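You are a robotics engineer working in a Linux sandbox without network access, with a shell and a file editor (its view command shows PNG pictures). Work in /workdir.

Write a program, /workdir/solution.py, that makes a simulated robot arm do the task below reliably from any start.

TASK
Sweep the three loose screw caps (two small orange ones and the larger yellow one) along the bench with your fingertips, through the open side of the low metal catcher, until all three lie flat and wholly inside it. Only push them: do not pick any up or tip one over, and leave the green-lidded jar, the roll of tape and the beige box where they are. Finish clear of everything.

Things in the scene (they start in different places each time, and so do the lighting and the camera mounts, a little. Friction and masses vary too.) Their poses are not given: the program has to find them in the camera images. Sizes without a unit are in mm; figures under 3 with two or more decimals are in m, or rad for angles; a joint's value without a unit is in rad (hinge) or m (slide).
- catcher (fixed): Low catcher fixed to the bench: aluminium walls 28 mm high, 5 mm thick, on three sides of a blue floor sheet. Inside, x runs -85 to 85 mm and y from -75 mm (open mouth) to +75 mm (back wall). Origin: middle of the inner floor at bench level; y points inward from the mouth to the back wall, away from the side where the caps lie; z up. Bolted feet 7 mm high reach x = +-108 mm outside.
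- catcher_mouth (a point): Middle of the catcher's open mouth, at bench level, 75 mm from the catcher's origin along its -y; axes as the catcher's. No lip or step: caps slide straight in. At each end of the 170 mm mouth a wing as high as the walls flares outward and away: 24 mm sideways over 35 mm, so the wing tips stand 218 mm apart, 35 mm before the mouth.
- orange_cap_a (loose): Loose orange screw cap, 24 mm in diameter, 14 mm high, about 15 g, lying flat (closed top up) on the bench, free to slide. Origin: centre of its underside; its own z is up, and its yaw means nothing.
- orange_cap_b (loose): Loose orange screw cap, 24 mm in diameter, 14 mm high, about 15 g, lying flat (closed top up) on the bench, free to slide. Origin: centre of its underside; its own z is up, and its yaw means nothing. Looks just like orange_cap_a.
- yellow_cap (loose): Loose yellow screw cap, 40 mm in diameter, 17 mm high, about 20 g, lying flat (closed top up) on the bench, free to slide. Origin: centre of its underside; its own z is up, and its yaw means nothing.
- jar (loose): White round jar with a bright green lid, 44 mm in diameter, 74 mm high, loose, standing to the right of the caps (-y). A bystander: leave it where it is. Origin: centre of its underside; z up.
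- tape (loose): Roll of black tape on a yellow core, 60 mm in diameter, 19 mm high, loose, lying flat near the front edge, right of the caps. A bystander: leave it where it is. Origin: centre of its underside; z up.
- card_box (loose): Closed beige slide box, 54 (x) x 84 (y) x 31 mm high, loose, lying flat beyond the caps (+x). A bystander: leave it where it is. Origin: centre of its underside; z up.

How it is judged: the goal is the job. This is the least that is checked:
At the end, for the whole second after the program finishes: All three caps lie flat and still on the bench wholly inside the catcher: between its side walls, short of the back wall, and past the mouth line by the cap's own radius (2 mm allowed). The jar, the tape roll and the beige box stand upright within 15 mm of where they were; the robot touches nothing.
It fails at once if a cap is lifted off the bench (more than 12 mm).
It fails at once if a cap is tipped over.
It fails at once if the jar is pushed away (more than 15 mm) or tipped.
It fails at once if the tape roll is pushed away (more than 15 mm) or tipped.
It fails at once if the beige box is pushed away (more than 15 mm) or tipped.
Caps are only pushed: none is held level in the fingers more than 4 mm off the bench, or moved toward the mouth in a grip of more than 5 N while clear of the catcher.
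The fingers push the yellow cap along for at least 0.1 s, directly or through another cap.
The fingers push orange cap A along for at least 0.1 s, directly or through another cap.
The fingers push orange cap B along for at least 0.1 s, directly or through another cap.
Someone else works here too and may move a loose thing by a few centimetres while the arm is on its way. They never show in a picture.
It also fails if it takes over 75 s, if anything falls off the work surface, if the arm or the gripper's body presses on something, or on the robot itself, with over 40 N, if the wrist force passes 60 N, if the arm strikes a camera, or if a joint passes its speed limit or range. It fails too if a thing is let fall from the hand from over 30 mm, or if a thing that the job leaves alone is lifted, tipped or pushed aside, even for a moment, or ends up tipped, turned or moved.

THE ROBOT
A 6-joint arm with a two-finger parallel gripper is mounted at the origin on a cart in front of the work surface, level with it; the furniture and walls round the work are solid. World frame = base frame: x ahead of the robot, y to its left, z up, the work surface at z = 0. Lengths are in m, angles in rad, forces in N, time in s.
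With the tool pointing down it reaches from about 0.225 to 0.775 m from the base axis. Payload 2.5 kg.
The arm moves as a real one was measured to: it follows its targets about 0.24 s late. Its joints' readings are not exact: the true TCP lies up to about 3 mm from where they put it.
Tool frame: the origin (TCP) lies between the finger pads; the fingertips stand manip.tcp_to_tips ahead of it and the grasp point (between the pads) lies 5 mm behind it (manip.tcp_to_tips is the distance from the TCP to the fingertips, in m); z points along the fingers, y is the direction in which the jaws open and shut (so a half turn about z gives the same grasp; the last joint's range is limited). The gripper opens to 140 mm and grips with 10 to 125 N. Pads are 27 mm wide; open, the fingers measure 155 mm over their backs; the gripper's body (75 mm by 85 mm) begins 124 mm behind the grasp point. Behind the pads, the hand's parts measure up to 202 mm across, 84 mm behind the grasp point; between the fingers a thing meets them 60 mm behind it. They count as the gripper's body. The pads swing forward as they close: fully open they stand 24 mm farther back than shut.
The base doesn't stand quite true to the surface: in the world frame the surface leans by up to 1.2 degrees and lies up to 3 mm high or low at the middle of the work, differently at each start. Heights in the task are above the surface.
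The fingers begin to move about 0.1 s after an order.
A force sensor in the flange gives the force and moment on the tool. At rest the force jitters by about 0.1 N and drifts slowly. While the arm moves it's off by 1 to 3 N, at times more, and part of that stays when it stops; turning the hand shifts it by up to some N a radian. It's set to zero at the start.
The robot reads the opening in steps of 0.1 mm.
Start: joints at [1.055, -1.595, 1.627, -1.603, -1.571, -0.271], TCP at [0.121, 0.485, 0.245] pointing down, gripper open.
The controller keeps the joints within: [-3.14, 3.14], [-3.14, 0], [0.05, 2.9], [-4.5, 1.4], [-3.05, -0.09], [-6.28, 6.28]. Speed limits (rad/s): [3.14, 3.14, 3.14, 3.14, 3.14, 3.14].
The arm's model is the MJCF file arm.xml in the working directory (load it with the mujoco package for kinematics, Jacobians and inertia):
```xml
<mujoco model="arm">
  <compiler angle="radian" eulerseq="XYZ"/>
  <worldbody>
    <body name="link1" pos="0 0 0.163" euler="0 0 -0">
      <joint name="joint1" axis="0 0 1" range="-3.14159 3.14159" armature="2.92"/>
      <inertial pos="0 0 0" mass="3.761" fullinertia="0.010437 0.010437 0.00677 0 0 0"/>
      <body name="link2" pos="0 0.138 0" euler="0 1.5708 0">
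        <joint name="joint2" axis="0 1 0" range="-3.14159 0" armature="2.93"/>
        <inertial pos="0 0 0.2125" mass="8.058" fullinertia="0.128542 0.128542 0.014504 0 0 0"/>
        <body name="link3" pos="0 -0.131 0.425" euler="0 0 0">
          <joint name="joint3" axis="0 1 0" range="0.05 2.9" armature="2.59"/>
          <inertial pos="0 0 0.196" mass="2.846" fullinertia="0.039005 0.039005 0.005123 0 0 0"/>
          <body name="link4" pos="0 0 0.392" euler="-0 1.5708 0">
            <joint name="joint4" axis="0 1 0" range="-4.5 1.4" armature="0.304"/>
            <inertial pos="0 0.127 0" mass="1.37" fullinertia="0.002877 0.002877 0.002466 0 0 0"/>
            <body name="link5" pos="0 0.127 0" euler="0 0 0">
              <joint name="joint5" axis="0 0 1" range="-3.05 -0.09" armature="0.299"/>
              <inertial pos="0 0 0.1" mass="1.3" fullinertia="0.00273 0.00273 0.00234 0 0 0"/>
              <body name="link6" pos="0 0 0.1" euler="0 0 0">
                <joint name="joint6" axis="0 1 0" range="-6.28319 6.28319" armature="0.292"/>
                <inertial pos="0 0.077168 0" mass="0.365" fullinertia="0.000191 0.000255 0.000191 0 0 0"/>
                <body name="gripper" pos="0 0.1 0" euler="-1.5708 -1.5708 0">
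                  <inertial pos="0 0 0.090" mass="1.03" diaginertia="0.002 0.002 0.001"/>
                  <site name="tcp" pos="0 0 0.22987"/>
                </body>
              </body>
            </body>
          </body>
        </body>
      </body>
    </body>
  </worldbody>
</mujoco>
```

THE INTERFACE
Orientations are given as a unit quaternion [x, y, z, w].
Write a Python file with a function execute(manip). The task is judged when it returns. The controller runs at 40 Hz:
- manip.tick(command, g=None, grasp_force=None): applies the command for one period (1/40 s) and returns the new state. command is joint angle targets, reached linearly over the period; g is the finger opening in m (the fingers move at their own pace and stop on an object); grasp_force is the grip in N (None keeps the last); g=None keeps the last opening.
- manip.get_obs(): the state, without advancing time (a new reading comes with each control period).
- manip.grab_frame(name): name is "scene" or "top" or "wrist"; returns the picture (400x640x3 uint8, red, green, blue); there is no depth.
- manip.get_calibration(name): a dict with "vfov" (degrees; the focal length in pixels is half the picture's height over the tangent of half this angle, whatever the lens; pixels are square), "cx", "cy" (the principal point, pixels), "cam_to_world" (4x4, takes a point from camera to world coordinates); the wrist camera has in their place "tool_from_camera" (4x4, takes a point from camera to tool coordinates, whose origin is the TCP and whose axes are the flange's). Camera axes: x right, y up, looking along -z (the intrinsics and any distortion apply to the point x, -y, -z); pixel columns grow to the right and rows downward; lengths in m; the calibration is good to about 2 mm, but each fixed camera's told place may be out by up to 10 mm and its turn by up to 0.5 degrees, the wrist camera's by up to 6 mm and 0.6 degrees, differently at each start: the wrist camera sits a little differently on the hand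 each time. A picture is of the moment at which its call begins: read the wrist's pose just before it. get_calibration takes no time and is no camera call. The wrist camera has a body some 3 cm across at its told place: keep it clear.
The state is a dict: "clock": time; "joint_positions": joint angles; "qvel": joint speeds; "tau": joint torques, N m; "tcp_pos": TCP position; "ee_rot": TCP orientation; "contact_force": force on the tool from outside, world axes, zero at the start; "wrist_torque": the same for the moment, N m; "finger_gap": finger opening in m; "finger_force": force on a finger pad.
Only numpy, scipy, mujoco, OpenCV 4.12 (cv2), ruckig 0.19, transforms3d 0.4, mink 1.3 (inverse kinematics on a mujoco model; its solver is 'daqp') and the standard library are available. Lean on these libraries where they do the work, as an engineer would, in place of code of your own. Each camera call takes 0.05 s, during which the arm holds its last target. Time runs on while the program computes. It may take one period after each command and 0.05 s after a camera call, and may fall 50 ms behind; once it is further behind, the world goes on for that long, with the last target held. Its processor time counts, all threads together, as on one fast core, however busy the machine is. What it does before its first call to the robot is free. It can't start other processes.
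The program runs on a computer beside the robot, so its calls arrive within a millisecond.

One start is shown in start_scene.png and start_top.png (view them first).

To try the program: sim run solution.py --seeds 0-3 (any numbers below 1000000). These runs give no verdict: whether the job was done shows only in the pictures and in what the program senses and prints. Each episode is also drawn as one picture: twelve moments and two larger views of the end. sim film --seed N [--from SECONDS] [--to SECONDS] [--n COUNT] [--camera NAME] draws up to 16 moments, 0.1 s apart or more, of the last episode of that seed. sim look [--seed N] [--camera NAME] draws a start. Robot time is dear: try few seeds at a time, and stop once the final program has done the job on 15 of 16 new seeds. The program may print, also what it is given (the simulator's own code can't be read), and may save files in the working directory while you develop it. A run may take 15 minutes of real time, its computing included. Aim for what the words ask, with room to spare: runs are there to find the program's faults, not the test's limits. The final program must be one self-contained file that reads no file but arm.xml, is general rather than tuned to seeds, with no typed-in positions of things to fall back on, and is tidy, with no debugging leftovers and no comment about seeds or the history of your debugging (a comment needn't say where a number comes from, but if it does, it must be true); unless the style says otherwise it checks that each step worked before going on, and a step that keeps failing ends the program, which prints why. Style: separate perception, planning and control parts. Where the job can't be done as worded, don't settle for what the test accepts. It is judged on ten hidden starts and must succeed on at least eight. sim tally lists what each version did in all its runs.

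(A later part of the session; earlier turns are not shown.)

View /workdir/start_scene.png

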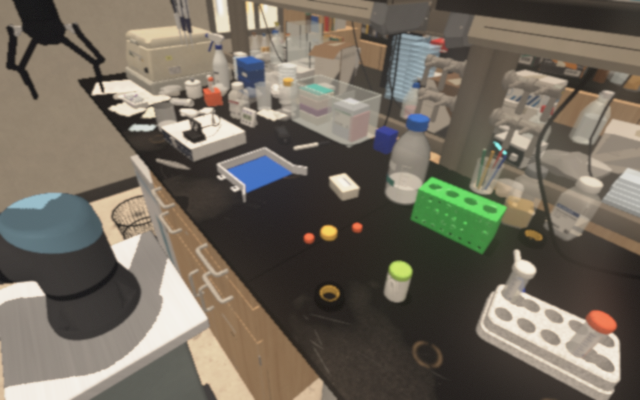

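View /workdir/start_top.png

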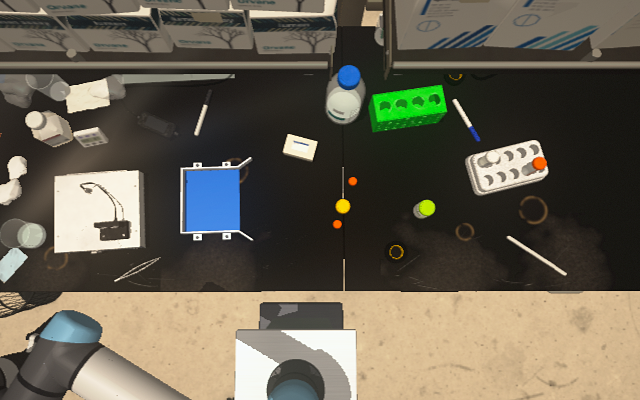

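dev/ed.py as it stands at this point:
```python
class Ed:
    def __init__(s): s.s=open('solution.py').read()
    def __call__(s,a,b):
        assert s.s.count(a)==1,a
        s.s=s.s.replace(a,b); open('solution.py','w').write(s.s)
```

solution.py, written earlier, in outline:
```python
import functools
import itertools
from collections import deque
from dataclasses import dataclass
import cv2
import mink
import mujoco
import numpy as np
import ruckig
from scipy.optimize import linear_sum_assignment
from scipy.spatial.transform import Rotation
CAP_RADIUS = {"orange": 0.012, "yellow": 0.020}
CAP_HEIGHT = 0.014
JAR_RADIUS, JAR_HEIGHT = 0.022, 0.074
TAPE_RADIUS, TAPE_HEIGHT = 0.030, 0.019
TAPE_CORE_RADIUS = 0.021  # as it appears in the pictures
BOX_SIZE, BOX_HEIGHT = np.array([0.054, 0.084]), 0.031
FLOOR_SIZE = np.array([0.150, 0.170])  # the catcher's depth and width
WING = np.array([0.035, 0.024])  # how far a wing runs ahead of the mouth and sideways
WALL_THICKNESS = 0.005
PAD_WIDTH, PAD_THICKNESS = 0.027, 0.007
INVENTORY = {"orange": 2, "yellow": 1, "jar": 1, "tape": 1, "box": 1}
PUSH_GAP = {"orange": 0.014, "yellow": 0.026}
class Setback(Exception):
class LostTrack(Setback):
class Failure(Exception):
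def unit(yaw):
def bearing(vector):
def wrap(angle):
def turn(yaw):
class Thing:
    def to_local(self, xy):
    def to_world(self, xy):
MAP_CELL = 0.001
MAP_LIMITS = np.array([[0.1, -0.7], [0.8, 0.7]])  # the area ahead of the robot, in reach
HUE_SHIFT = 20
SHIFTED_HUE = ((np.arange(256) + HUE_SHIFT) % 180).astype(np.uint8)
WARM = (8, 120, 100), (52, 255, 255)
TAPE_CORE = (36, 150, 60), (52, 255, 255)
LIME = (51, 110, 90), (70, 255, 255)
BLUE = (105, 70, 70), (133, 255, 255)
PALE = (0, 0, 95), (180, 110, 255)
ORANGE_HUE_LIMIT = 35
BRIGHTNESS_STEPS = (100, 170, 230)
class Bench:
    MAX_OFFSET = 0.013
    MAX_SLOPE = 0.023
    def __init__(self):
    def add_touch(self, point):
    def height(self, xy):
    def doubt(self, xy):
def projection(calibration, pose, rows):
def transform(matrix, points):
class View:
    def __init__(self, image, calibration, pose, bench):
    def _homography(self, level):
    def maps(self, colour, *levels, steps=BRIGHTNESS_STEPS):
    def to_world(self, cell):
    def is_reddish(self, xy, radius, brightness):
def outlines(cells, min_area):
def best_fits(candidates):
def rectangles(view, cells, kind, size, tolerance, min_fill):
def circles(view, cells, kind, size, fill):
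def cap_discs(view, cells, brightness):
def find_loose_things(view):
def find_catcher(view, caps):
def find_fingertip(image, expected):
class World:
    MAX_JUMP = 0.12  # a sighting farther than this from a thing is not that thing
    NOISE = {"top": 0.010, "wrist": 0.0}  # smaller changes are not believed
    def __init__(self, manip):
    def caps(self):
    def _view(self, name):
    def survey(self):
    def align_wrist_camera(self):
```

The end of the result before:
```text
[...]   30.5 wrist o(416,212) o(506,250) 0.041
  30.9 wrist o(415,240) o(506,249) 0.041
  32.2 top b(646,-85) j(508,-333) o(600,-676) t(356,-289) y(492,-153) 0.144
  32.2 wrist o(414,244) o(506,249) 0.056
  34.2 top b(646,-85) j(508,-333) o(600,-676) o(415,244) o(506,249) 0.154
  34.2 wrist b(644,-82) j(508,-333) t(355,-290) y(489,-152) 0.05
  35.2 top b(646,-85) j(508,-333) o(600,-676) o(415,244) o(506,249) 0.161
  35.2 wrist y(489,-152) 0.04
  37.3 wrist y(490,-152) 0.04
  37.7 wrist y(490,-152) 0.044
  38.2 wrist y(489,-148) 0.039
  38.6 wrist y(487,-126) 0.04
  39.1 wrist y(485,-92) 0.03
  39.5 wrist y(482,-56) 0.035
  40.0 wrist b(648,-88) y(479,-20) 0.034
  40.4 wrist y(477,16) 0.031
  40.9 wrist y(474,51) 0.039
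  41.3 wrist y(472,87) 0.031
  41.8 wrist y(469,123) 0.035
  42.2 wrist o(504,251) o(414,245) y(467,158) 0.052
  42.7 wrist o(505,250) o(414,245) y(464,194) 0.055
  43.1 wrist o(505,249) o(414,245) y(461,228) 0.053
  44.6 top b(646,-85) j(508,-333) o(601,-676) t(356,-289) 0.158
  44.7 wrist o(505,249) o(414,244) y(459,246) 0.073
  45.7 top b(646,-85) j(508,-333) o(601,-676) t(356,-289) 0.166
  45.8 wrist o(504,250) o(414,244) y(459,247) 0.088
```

```bash
cd /workdir; PYTHONPATH=dev python - <<'E'
from ed import Ed
R=Ed()
R('''    return best_fits(caps) + best_fits(others)
''','''    return [thing for thing in best_fits(caps) + best_fits(others)
            if np.linalg.norm(thing.xy) < REACH]
''')
R('''MAP_CELL = 0.001
''','''REACH = 0.775
MAP_CELL = 0.001
''')
R("  # the area ahead of the robot, in reach","  # the area ahead of the robot")
E
rm dev/rec_*.pkl; cat solution.py dev/rec_tail.py > rec.py; sim run rec.py --seeds 1,4-9 || sim run rec.py --seeds 4-9
```

```text
seed 1: ran (48.48 s, 0.12 s of it while the program computed)
  peaks (forces smoothed over 0.04 s; joint_speed as a share of its limit): {'wrist_N': 12.12, 'joint_speed': 0.43}
  printed:
       t 12.8 room 28 yaws [101. 101.] touch [549.5 -81.7   0.7] [(10,0),(7,0),(1,0),(1,0),(1,0),(1,0),(1,0),(1,0),(0,0),(0,0),(0,1),(1,1)]
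    [19.3 s] yellow cap pushed home
       t 24.2 room 28 yaws [74. 74.] touch [ 415.8 -134.3    2.6] [(10,0),(8,0),(1,0),(1,0),(1,0),(1,0),(1,0),(1,0),(1,0),(1,0),(1,0),'MISS']
    [31.0 s] setback: the orange cap is not where it was expected
       t 38.6 room 20 yaws [ 96. 100.] touch [ 489.6 -198.6    1.9] [(10,0),(8,0),(1,0),(1,0),(1,0),(1,0),(1,0),(1,0),(1,0),(1,0),(1,0),(1,0),(1,0),(1,0)]
    [46.0 s] orange cap pushed home
    [47.0 s] done: orange cap -26 mm inward and -41 mm sideways of the catcher's middle
    [47.0 s] done: orange cap -21 mm inward and +45 mm sideways of the catcher's middle
    [47.0 s] done: yellow cap +24 mm inward and +1 mm sideways of the catcher's middle
    dev/rec_1799218652894661522.pkl
seed 4: ran (32.26 s, 0.06 s of it while the program computed)
  peaks (forces smoothed over 0.04 s; joint_speed as a share of its limit): {'wrist_N': 9.32, 'joint_speed': 0.32}
  printed:
       t 11.8 room 22 yaws [97. 97.] touch [548.5 -83.1   4.1] [(11,0),(8,0),(0,0),(0,0),(0,0),(0,0),(0,0),(0,0),(-1,0),(0,0),(0,0),(0,0)]
    [18.0 s] yellow cap pushed home
       t 22.7 room 22 yaws [81. 81.] touch [ 487.3 -116.5    4.9] [(11,0),(8,0),(1,0),(1,0),(1,0),(1,0),(1,0),(1,0),(1,0),(0,0),(0,0)]
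    [28.8 s] setback: the orange cap is not where it was expected
    [30.7 s] setback: found 0 of 1 things of kind 'yellow'
    [30.8 s] setback: found 0 of 1 things of kind 'yellow'
    [30.9 s] setback: found 0 of 1 things of kind 'yellow'
    [30.9 s] stopped: 4 setbacks in a row, the last: found 0 of 1 things of kind 'yellow'
    dev/rec_1799218594759163166.pkl
seed 5: ran (44.05 s, 0.07 s of it while the program computed)
  peaks (forces smoothed over 0.04 s; joint_speed as a share of its limit): {'wrist_N': 10.34, 'joint_speed': 0.31}
  printed:
       t 12.3 room 38 yaws [85. 85.] touch [473.6 -42.5   0.7] [(9,0),(7,0),(1,0),(1,0),(1,0),(1,0),(1,0),(1,0),(1,0),(1,0),(1,0)]
    [18.3 s] orange cap pushed home
       t 23.0 room 18 yaws [90. 81.] touch [544.1 -47.3   0.9] [(10,0),(8,0),(1,0),(0,3),(1,3),(1,0),(1,0),(1,0),(1,0),(1,0),(1,0)]
    [29.0 s] orange cap pushed home
       t 34.2 room 14 yaws [85. 85.] touch [ 417.7 -147.9   -1.5] [(10,0),(8,0),(0,0),(0,0),(1,0),(1,0),(1,0),(0,0),(1,0),(1,0),(0,0),(0,0),(1,0),(1,0)]
    [41.5 s] yellow cap pushed home
    [42.6 s] done: orange cap +24 mm inward and -0 mm sideways of the catcher's middle
    [42.6 s] done: orange cap +24 mm inward and -45 mm sideways of the catcher's middle
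    [42.6 s] done: yellow cap +24 mm inward and +44 mm sideways of the catcher's middle
    dev/rec_1799218639917847285.pkl
seed 6: ran (43.16 s, 0.11 s of it while the program computed)
  peaks (forces smoothed over 0.04 s; joint_speed as a share of its limit): {'wrist_N': 9.4, 'joint_speed': 0.35}
  printed:
       t 11.7 room 30 yaws [101. 101.] touch [543.  -50.9   3.2] [(10,0),(7,0),(1,0),(1,0),(1,0),(1,0),(1,0),(0,1),(1,0),(1,0)]
    [17.4 s] yellow cap pushed home
       t 22.1 room 14 yaws [74. 94.] touch [ 425.8 -100.6    4.6] [(10,0),(8,0),(1,0),(1,3),'MISS',(1,0),(1,1),(1,0),(1,0),(0,1),(1,0),(1,0)]
    [28.7 s] orange cap pushed home
       t 33.8 room 21 yaws [84. 84.] touch [ 485.7 -183.3    3.7] [(10,0),(8,0),(1,0),(1,0),(1,0),(1,0),(1,0),'MISS',(1,1),(1,0),(1,0),(1,1),(1,0)]
    [40.6 s] orange cap pushed home
    [41.7 s] done: orange cap +25 mm inward and -44 mm sideways of the catcher's middle
    [41.7 s] done: orange cap -19 mm inward and -45 mm sideways of the catcher's middle
    [41.7 s] done: yellow cap +25 mm inward and +1 mm sideways of the catcher's middle
    dev/rec_1799218641745921219.pkl
seed 7: ran (44.58 s, 0.05 s of it while the program computed)
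  peaks (forces smoothed over 0.04 s; joint_speed as a share of its limit): {'wrist_N': 8.37, 'joint_speed': 0.3}
  printed:
       t 12.3 room 25 yaws [86. 86.] touch [422.7 -62.4   1.9] [(9,0),(7,0),(1,0),(1,0),(1,0),(1,0),(1,0),(1,0),(1,0),(1,0),(1,0),(1,0)]
    [18.7 s] orange cap pushed home
       t 23.7 room 18 yaws [83. 83.] touch [ 486.6 -134.1    1.4] [(11,0),(8,0),(1,0),(1,0),(1,0),(1,0),(1,0),(1,0),(1,0),(1,0),(0,0),(1,0),(1,0)]
    [30.7 s] yellow cap pushed home
       t 35.5 room 31 yaws [100. 100.] touch [ 546.  -131.6    2.5] [(10,0),(8,0),(1,0),(1,0),(1,0),(1,0),(1,0),(1,0),(1,0),(1,0),(1,0),(1,0)]
    [42.1 s] orange cap pushed home
    [43.2 s] done: orange cap -21 mm inward and -0 mm sideways of the catcher's middle
    [43.2 s] done: orange cap +23 mm inward and +45 mm sideways of the catcher's middle
    [43.2 s] done: yellow cap +25 mm inward and -45 mm sideways of the catcher's middle
    dev/rec_1799218761198665808.pkl
seed 8: ran (48.03 s, 0.05 s of it while the program computed)
  peaks (forces smoothed over 0.04 s; joint_speed as a share of its limit): {'wrist_N': 10.37, 'joint_speed': 0.39}; upsets: ['orange_cap_a was moved 16 mm at 7.7 s']
  printed:
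    [ 8.5 s] something has moved: planning again
       t 13.4 room 24 yaws [93. 93.] touch [ 488.6 -113.5    1.5] [(10,0),(8,0),(1,0),(1,0),(1,0),(2,-2),'MISS',(1,0),(1,0),(1,0),(1,0),(1,0),(1,0)]
    [20.4 s] orange cap pushed home
       t 25.3 room 19 yaws [91. 99.] touch [ 434.2 -140.5    1.7] [(10,0),(7,0),(1,0),(1,0),(1,0),(1,0),(1,0),(1,0),(1,0),(1,0),(1,0),(1,0),(1,0),(1,0)]
    [32.5 s] orange cap pushed home
       t 37.7 room 12 yaws [94. 94.] touch [ 541.9 -177.8    1.2] [(10,0),(8,0),(1,0),(1,0),(1,0),(1,0),(1,0),(1,0),(1,0),(1,0),(1,0),(1,0),(0,0),(1,0),(0,0)]
    [45.5 s] yellow cap pushed home
    [46.6 s] done: orange cap +24 mm inward and -0 mm sideways of the catcher's middle
    [46.6 s] done: orange cap +24 mm inward and +44 mm sideways of the catcher's middle
    [46.6 s] done: yellow cap +24 mm inward and -46 mm sideways of the catcher's middle
    dev/rec_1799218866641096877.pkl
seed 9: ran (50.88 s, 0.16 s of it while the program computed)
  peaks (forces smoothed over 0.04 s; joint_speed as a share of its limit): {'wrist_N': 11.58, 'joint_speed': 0.46}; upsets: ['orange_cap_a was moved 22 mm at 8.0 s']
  printed:
    [ 8.8 s] something has moved: planning again
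       t 13.6 room 37 yaws [98. 98.] touch [540.9 -70.2   0.6] [(10,0),(7,0),(0,0),(1,0),(1,0),(1,0),(1,0),(0,0),'MISS']
    [19.0 s] setback: the orange cap is not where it was expected
       t 26.2 room 16 yaws [52. 98.] touch [392.4 -60.9   2. ] [(9,2),(8,0),(1,0),(1,0),(-18,-5),(0,0),(0,0),(0,0),'MISS']
    [31.6 s] setback: the orange cap is not where it was expected
       t 39.1 room 16 yaws [77. 77.] touch [ 467.6 -138.2    1.6] [(10,0),(8,0),(0,0),(0,0),(0,0),(0,0),(0,0),(0,0),(0,0),(-3,-1),'MISS',(0,0)]
    [45.4 s] setback: the yellow cap is not where it was expected
    [49.4 s] done: orange cap -4 mm inward and +0 mm sideways of the catcher's middle
    [49.4 s] done: orange cap -7 mm inward and +45 mm sideways of the catcher's middle
    [49.4 s] done: yellow cap -20 mm inward and -46 mm sideways of the catcher's middle
    dev/rec_1799218870448303226.pkl
seed 1 drawn, picture: /workdir/pics/film_19_1.png
seed 4 drawn, picture: /workdir/pics/film_19_4.png
seed 5 drawn, picture: /workdir/pics/film_19_5.png
seed 6 drawn, picture: /workdir/pics/film_19_6.png
seed 7 drawn, picture: /workdir/pics/film_19_7.png
seed 8 drawn, picture: /workdir/pics/film_19_8.png
seed 9 drawn, picture: /workdir/pics/film_19_9.png
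7 run
```

```bash
cd /workdir; cat > dev/miss.py <<'E'
import pickle,glob,sys,time,numpy as np,cv2
sys.path.insert(0,'.')
import solution as S
cv2.setNumThreads(1)
class M:
    tcp_to_tips=.014
    def get_calibration(s,n): return s.cal[n]
    def grab_frame(s,n): return s.im
    def get_obs(s): return s.o
out=[];worst=[];N=0
for f in sorted(glob.glob('dev/rec_*.pkl')):
    cal,log,pics=pickle.load(open(f,'rb'));m=M();m.cal=cal;w=S.World(m);m.im=pics[0][2];w.survey()
    _,m.o,m.im=pics[1]; w.bench.add_touch(m.o['tcp_pos']-[0,0,.017]);w.align_wrist_camera();w.align_top_camera()
    for c,m.o,m.im in pics[3:]:
        p=m.o['tcp_pos']
        if c=='wrist' and p[2]<.035:
            N+=1
            w.bench=S.Bench();w.bench.add_touch(p-[0,0,.018]);L=S.find_loose_things(w._view(c))
            R=S.Rotation.from_quat(m.o['ee_rot']).as_matrix(); k='yellow' if m.o['finger_gap']>.02 else 'orange'
            e=[((t.xy-p[:2])@R[:2,:2]*1e3-[S.seat_distance(t)*1e3,0]) for t in L if t.kind==k]
            if not any(-2.5<x[0]<13 and abs(x[1])<2.5 for x in e):
                print(f[-10:],m.o['clock'],k,np.round(e)); out.append(m.im[140:260,270:390])
        elif c=='top' and p[1]>.45:
            L=S.find_loose_things(w._view(c));k=''.join(sorted(t.kind[0] for t in L))
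            if k!='bjooty': print(f[-10:],m.o['clock'],'top',k); out.append(m.im[140:260,160:280])
print(N,len(out));pickle.dump(out,open('dev/miss.pk','wb'))
if out:
  ims=[cv2.resize(i[...,::-1],None,fx=2.5,fy=2.5,interpolation=0) for i in out]
  while len(ims)%6: ims.append(ims[0]*0)
  cv2.imwrite('dev/w.png',np.vstack([np.hstack(ims[i:i+6]) for i in range(0,len(ims),6)]))
E
python dev/miss.py
```

View /workdir/dev/w.png

```text
163166.pkl 14.075 yellow [[-5. -1.]]
847285.pkl 24.825 orange [[ 1. -3.]]
921219.pkl 23.5 orange [[ 1. -3.]]
921219.pkl 23.95 orange []
921219.pkl 36.975 orange []
661522.pkl 29.1583 orange []
661522.pkl 29.6083 orange []
096877.pkl 16.075 orange []
303226.pkl 17.2167 orange []
303226.pkl 17.6667 orange []
303226.pkl 28.0167 orange [[-18.   5.]]
303226.pkl 29.8167 orange []
303226.pkl 30.2667 orange []
303226.pkl 43.1167 yellow [[-3.  1.]]
303226.pkl 43.5667 yellow []
244 15
```

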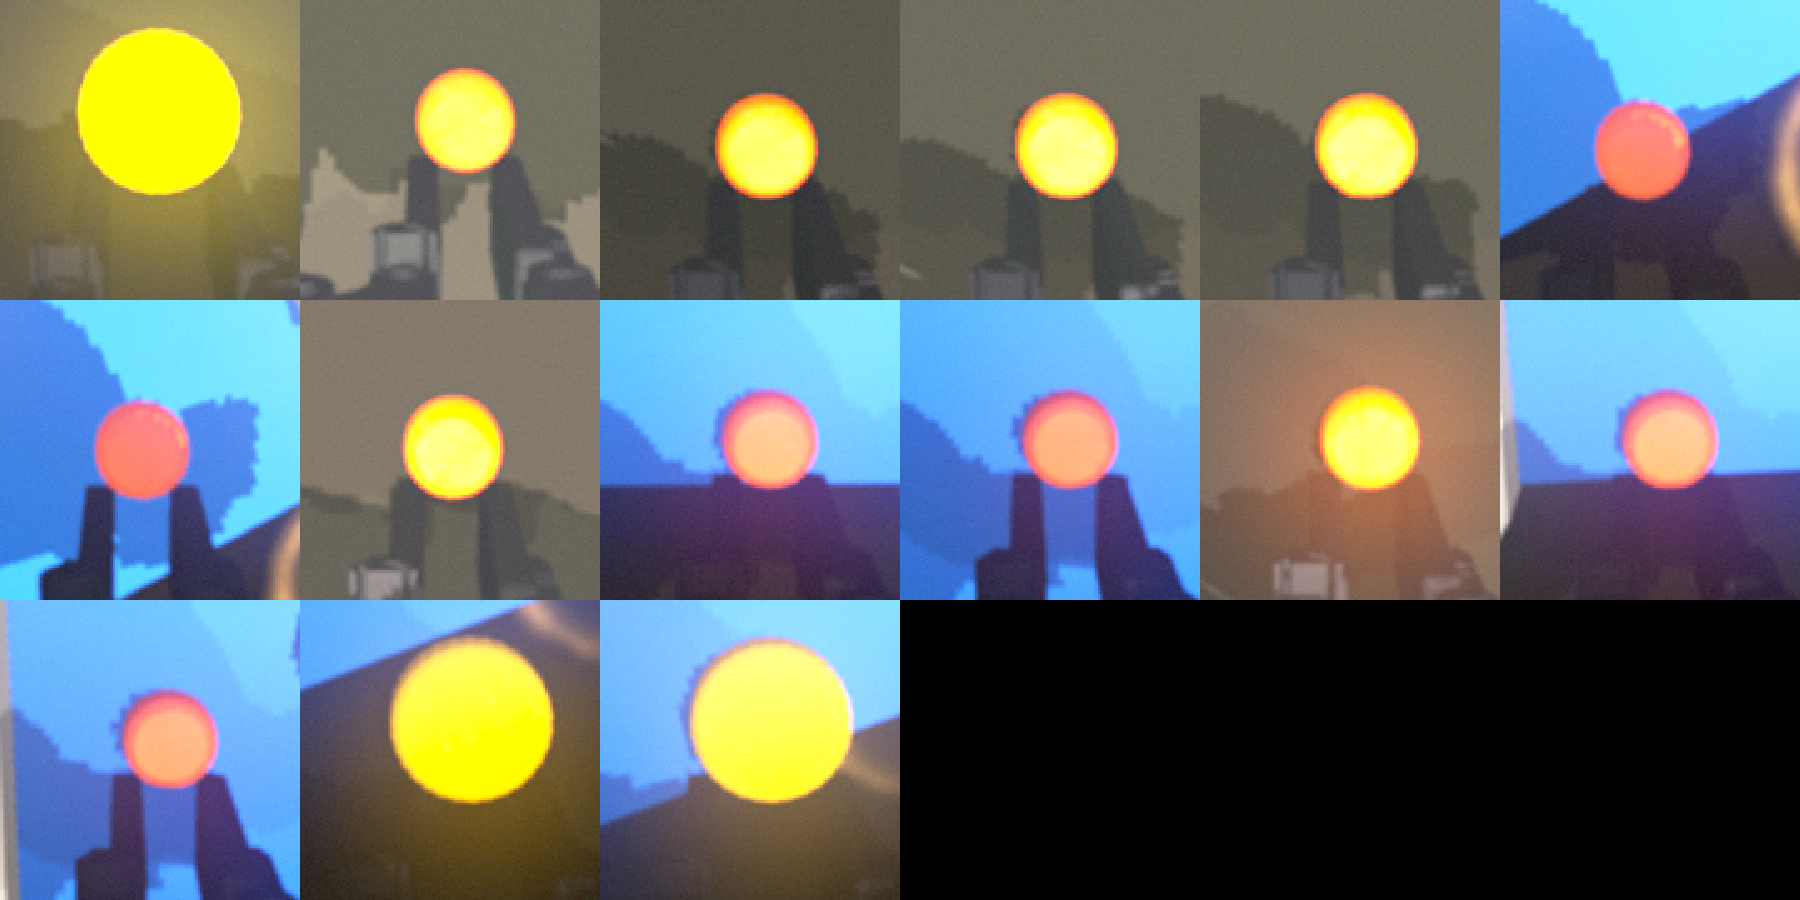

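```bash
cd /workdir; cat > dev/c.py <<'E'
import pickle,cv2,numpy as np,glob
np.set_printoptions(linewidth=220)
o=pickle.load(open('dev/miss.pk','rb'))
for i,row in((3,58),(6,60),(9,56),(11,56),(14,48)):
    h=cv2.cvtColor(o[i],cv2.COLOR_RGB2HSV); print(i);print(h[row,30:104:2].T); print(o[i][row,30:104:2,0])
cal,log,pics=pickle.load(open(glob.glob('dev/*163166.pkl')[0],'rb'))
print([(p[0],round(p[1]['clock'],1)) for p in pics[-8:]])
cv2.imwrite('dev/w.png',np.hstack([pics[-4][2],cv2.resize(pics[-1][2][150:250,160:320],None,fx=4,fy=4,interpolation=0)])[...,::-1])
E
python dev/c.py
```

View /workdir/dev/w.png

```text
3
[[ 23  28  24  24  25  30  22  33   7  28  30  30  30  30  30  30  30  30  30  30  30  30  30  30  30  30  30  30   8  35  24  26  25  26  25  26  25]
 [ 39  34  35  42  41  30  40  23 185 205 196 134 114 113 112 119 129 125 114 119 118  93  90 102  94 108 171 211 162  29  36  34  40  39  41  37  43]
 [111 111 117 114 111 111 115 102 255 255 255 255 255 255 255 255 255 255 255 255 255 255 255 255 255 255 255 255 255 104 112 111 114 112 111 111 112]]
[111 111 117 114 111 111 115 101 255 255 255 255 255 255 255 255 255 255 255 255 255 255 255 255 255 255 255 255 255 102 112 111 114 112 111 111 112]
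6
[[108 108 108 110 168   3   4   5   4   4   3   3   3   3   3   2   3   1   1   1   0 179 173 119 109 109 109 109 109 109 109 109 109 109 109 109 102]
 [186 176 182 163 112 151 146 141 140 139 139 137 135 135 135 130 132 126 124 123 119 129 134 115 172 168 170 169 170 168 168 169 169 166 164 168 154]
 [229 231 230 230 218 252 253 254 254 254 254 254 254 254 254 254 254 254 254 254 254 252 248 232 237 237 237 237 237 238 237 238 237 238 239 239 255]]
[ 62  72  66  83 218 252 253 254 254 254 254 254 254 254 254 254 254 254 254 254 254 252 248 127  77  81  79  80  79  81  81  80  80  83  85  82 101]
9
[[106 106 105 106 106 106 106 106 109 134 177   3  10  12  13  12  12  12  13  12  12  12  12  11  11  11   8   3 155 106 105 105 105 105 105 104 105]
 [165 158 159 161 158 158 156 155 163 115 142 135 131 126 127 125 122 122 122 122 123 119 118 117 117 118 119 123 105 142 147 144 146 150 146 147 150]
 [254 254 254 254 254 254 254 254 251 187 250 255 255 255 255 255 255 255 255 255 255 255 255 255 255 255 255 255 255 255 254 254 254 254 254 254 254]]
[ 90  97  96  94  97  97  99 100  91 142 250 255 255 255 255 255 255 255 255 255 255 255 255 255 255 255 255 255 255 113 108 111 109 105 109 108 105]
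11
[[103 103 103 104 103 104 103 104 112 132 178   5  14  17  16  16  16  16  15  16  15  16  15  16  16  16  12   6 153 104 103 103 103 103 103 102 102]
 [139 135 138 136 136 136 134 135 145 105 126 117 113 107 110 110 108 111 109 104 106 103 103 102 104 105 102 109  87 126 134 132 134 134 131 135 138]
 [255 255 255 255 255 255 255 255 246 209 255 255 255 255 255 255 255 255 255 255 255 255 255 255 255 255 255 255 255 255 255 255 255 255 255 255 255]]
[116 120 117 119 119 119 121 120 106 158 255 255 255 255 255 255 255 255 255 255 255 255 255 255 255 255 255 255 255 129 121 123 121 121 124 120 117]
14
[[106 112 116  10  27  30  30  30  30  30  30  30  30  30  30  30  30  30  30  30  30  30  30  30  30  30  30  30  30  30  30  30  30  30  30 150 101]
 [125 127 112  76 141 145 151 151 152 157 153 161 152 157 158 159 156 159 162 160 164 164 161 166 165 161 162 163 162 167 167 161 154 165 154  20 110]
 [255 247 220 233 255 255 255 255 255 255 255 255 255 255 255 255 255 255 255 255 255 255 255 255 255 255 255 255 255 255 255 255 255 255 255 255 255]]
[130 124 123 233 255 255 255 255 255 255 255 255 255 255 255 255 255 255 255 255 255 255 255 255 255 255 255 255 255 255 255 255 255 255 255 255 145]
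[('wrist', 26.3), ('wrist', 26.8), ('wrist', 27.2), ('top', 28.8), ('wrist', 28.8), ('top', 30.7), ('top', 30.8), ('top', 30.9)]
```

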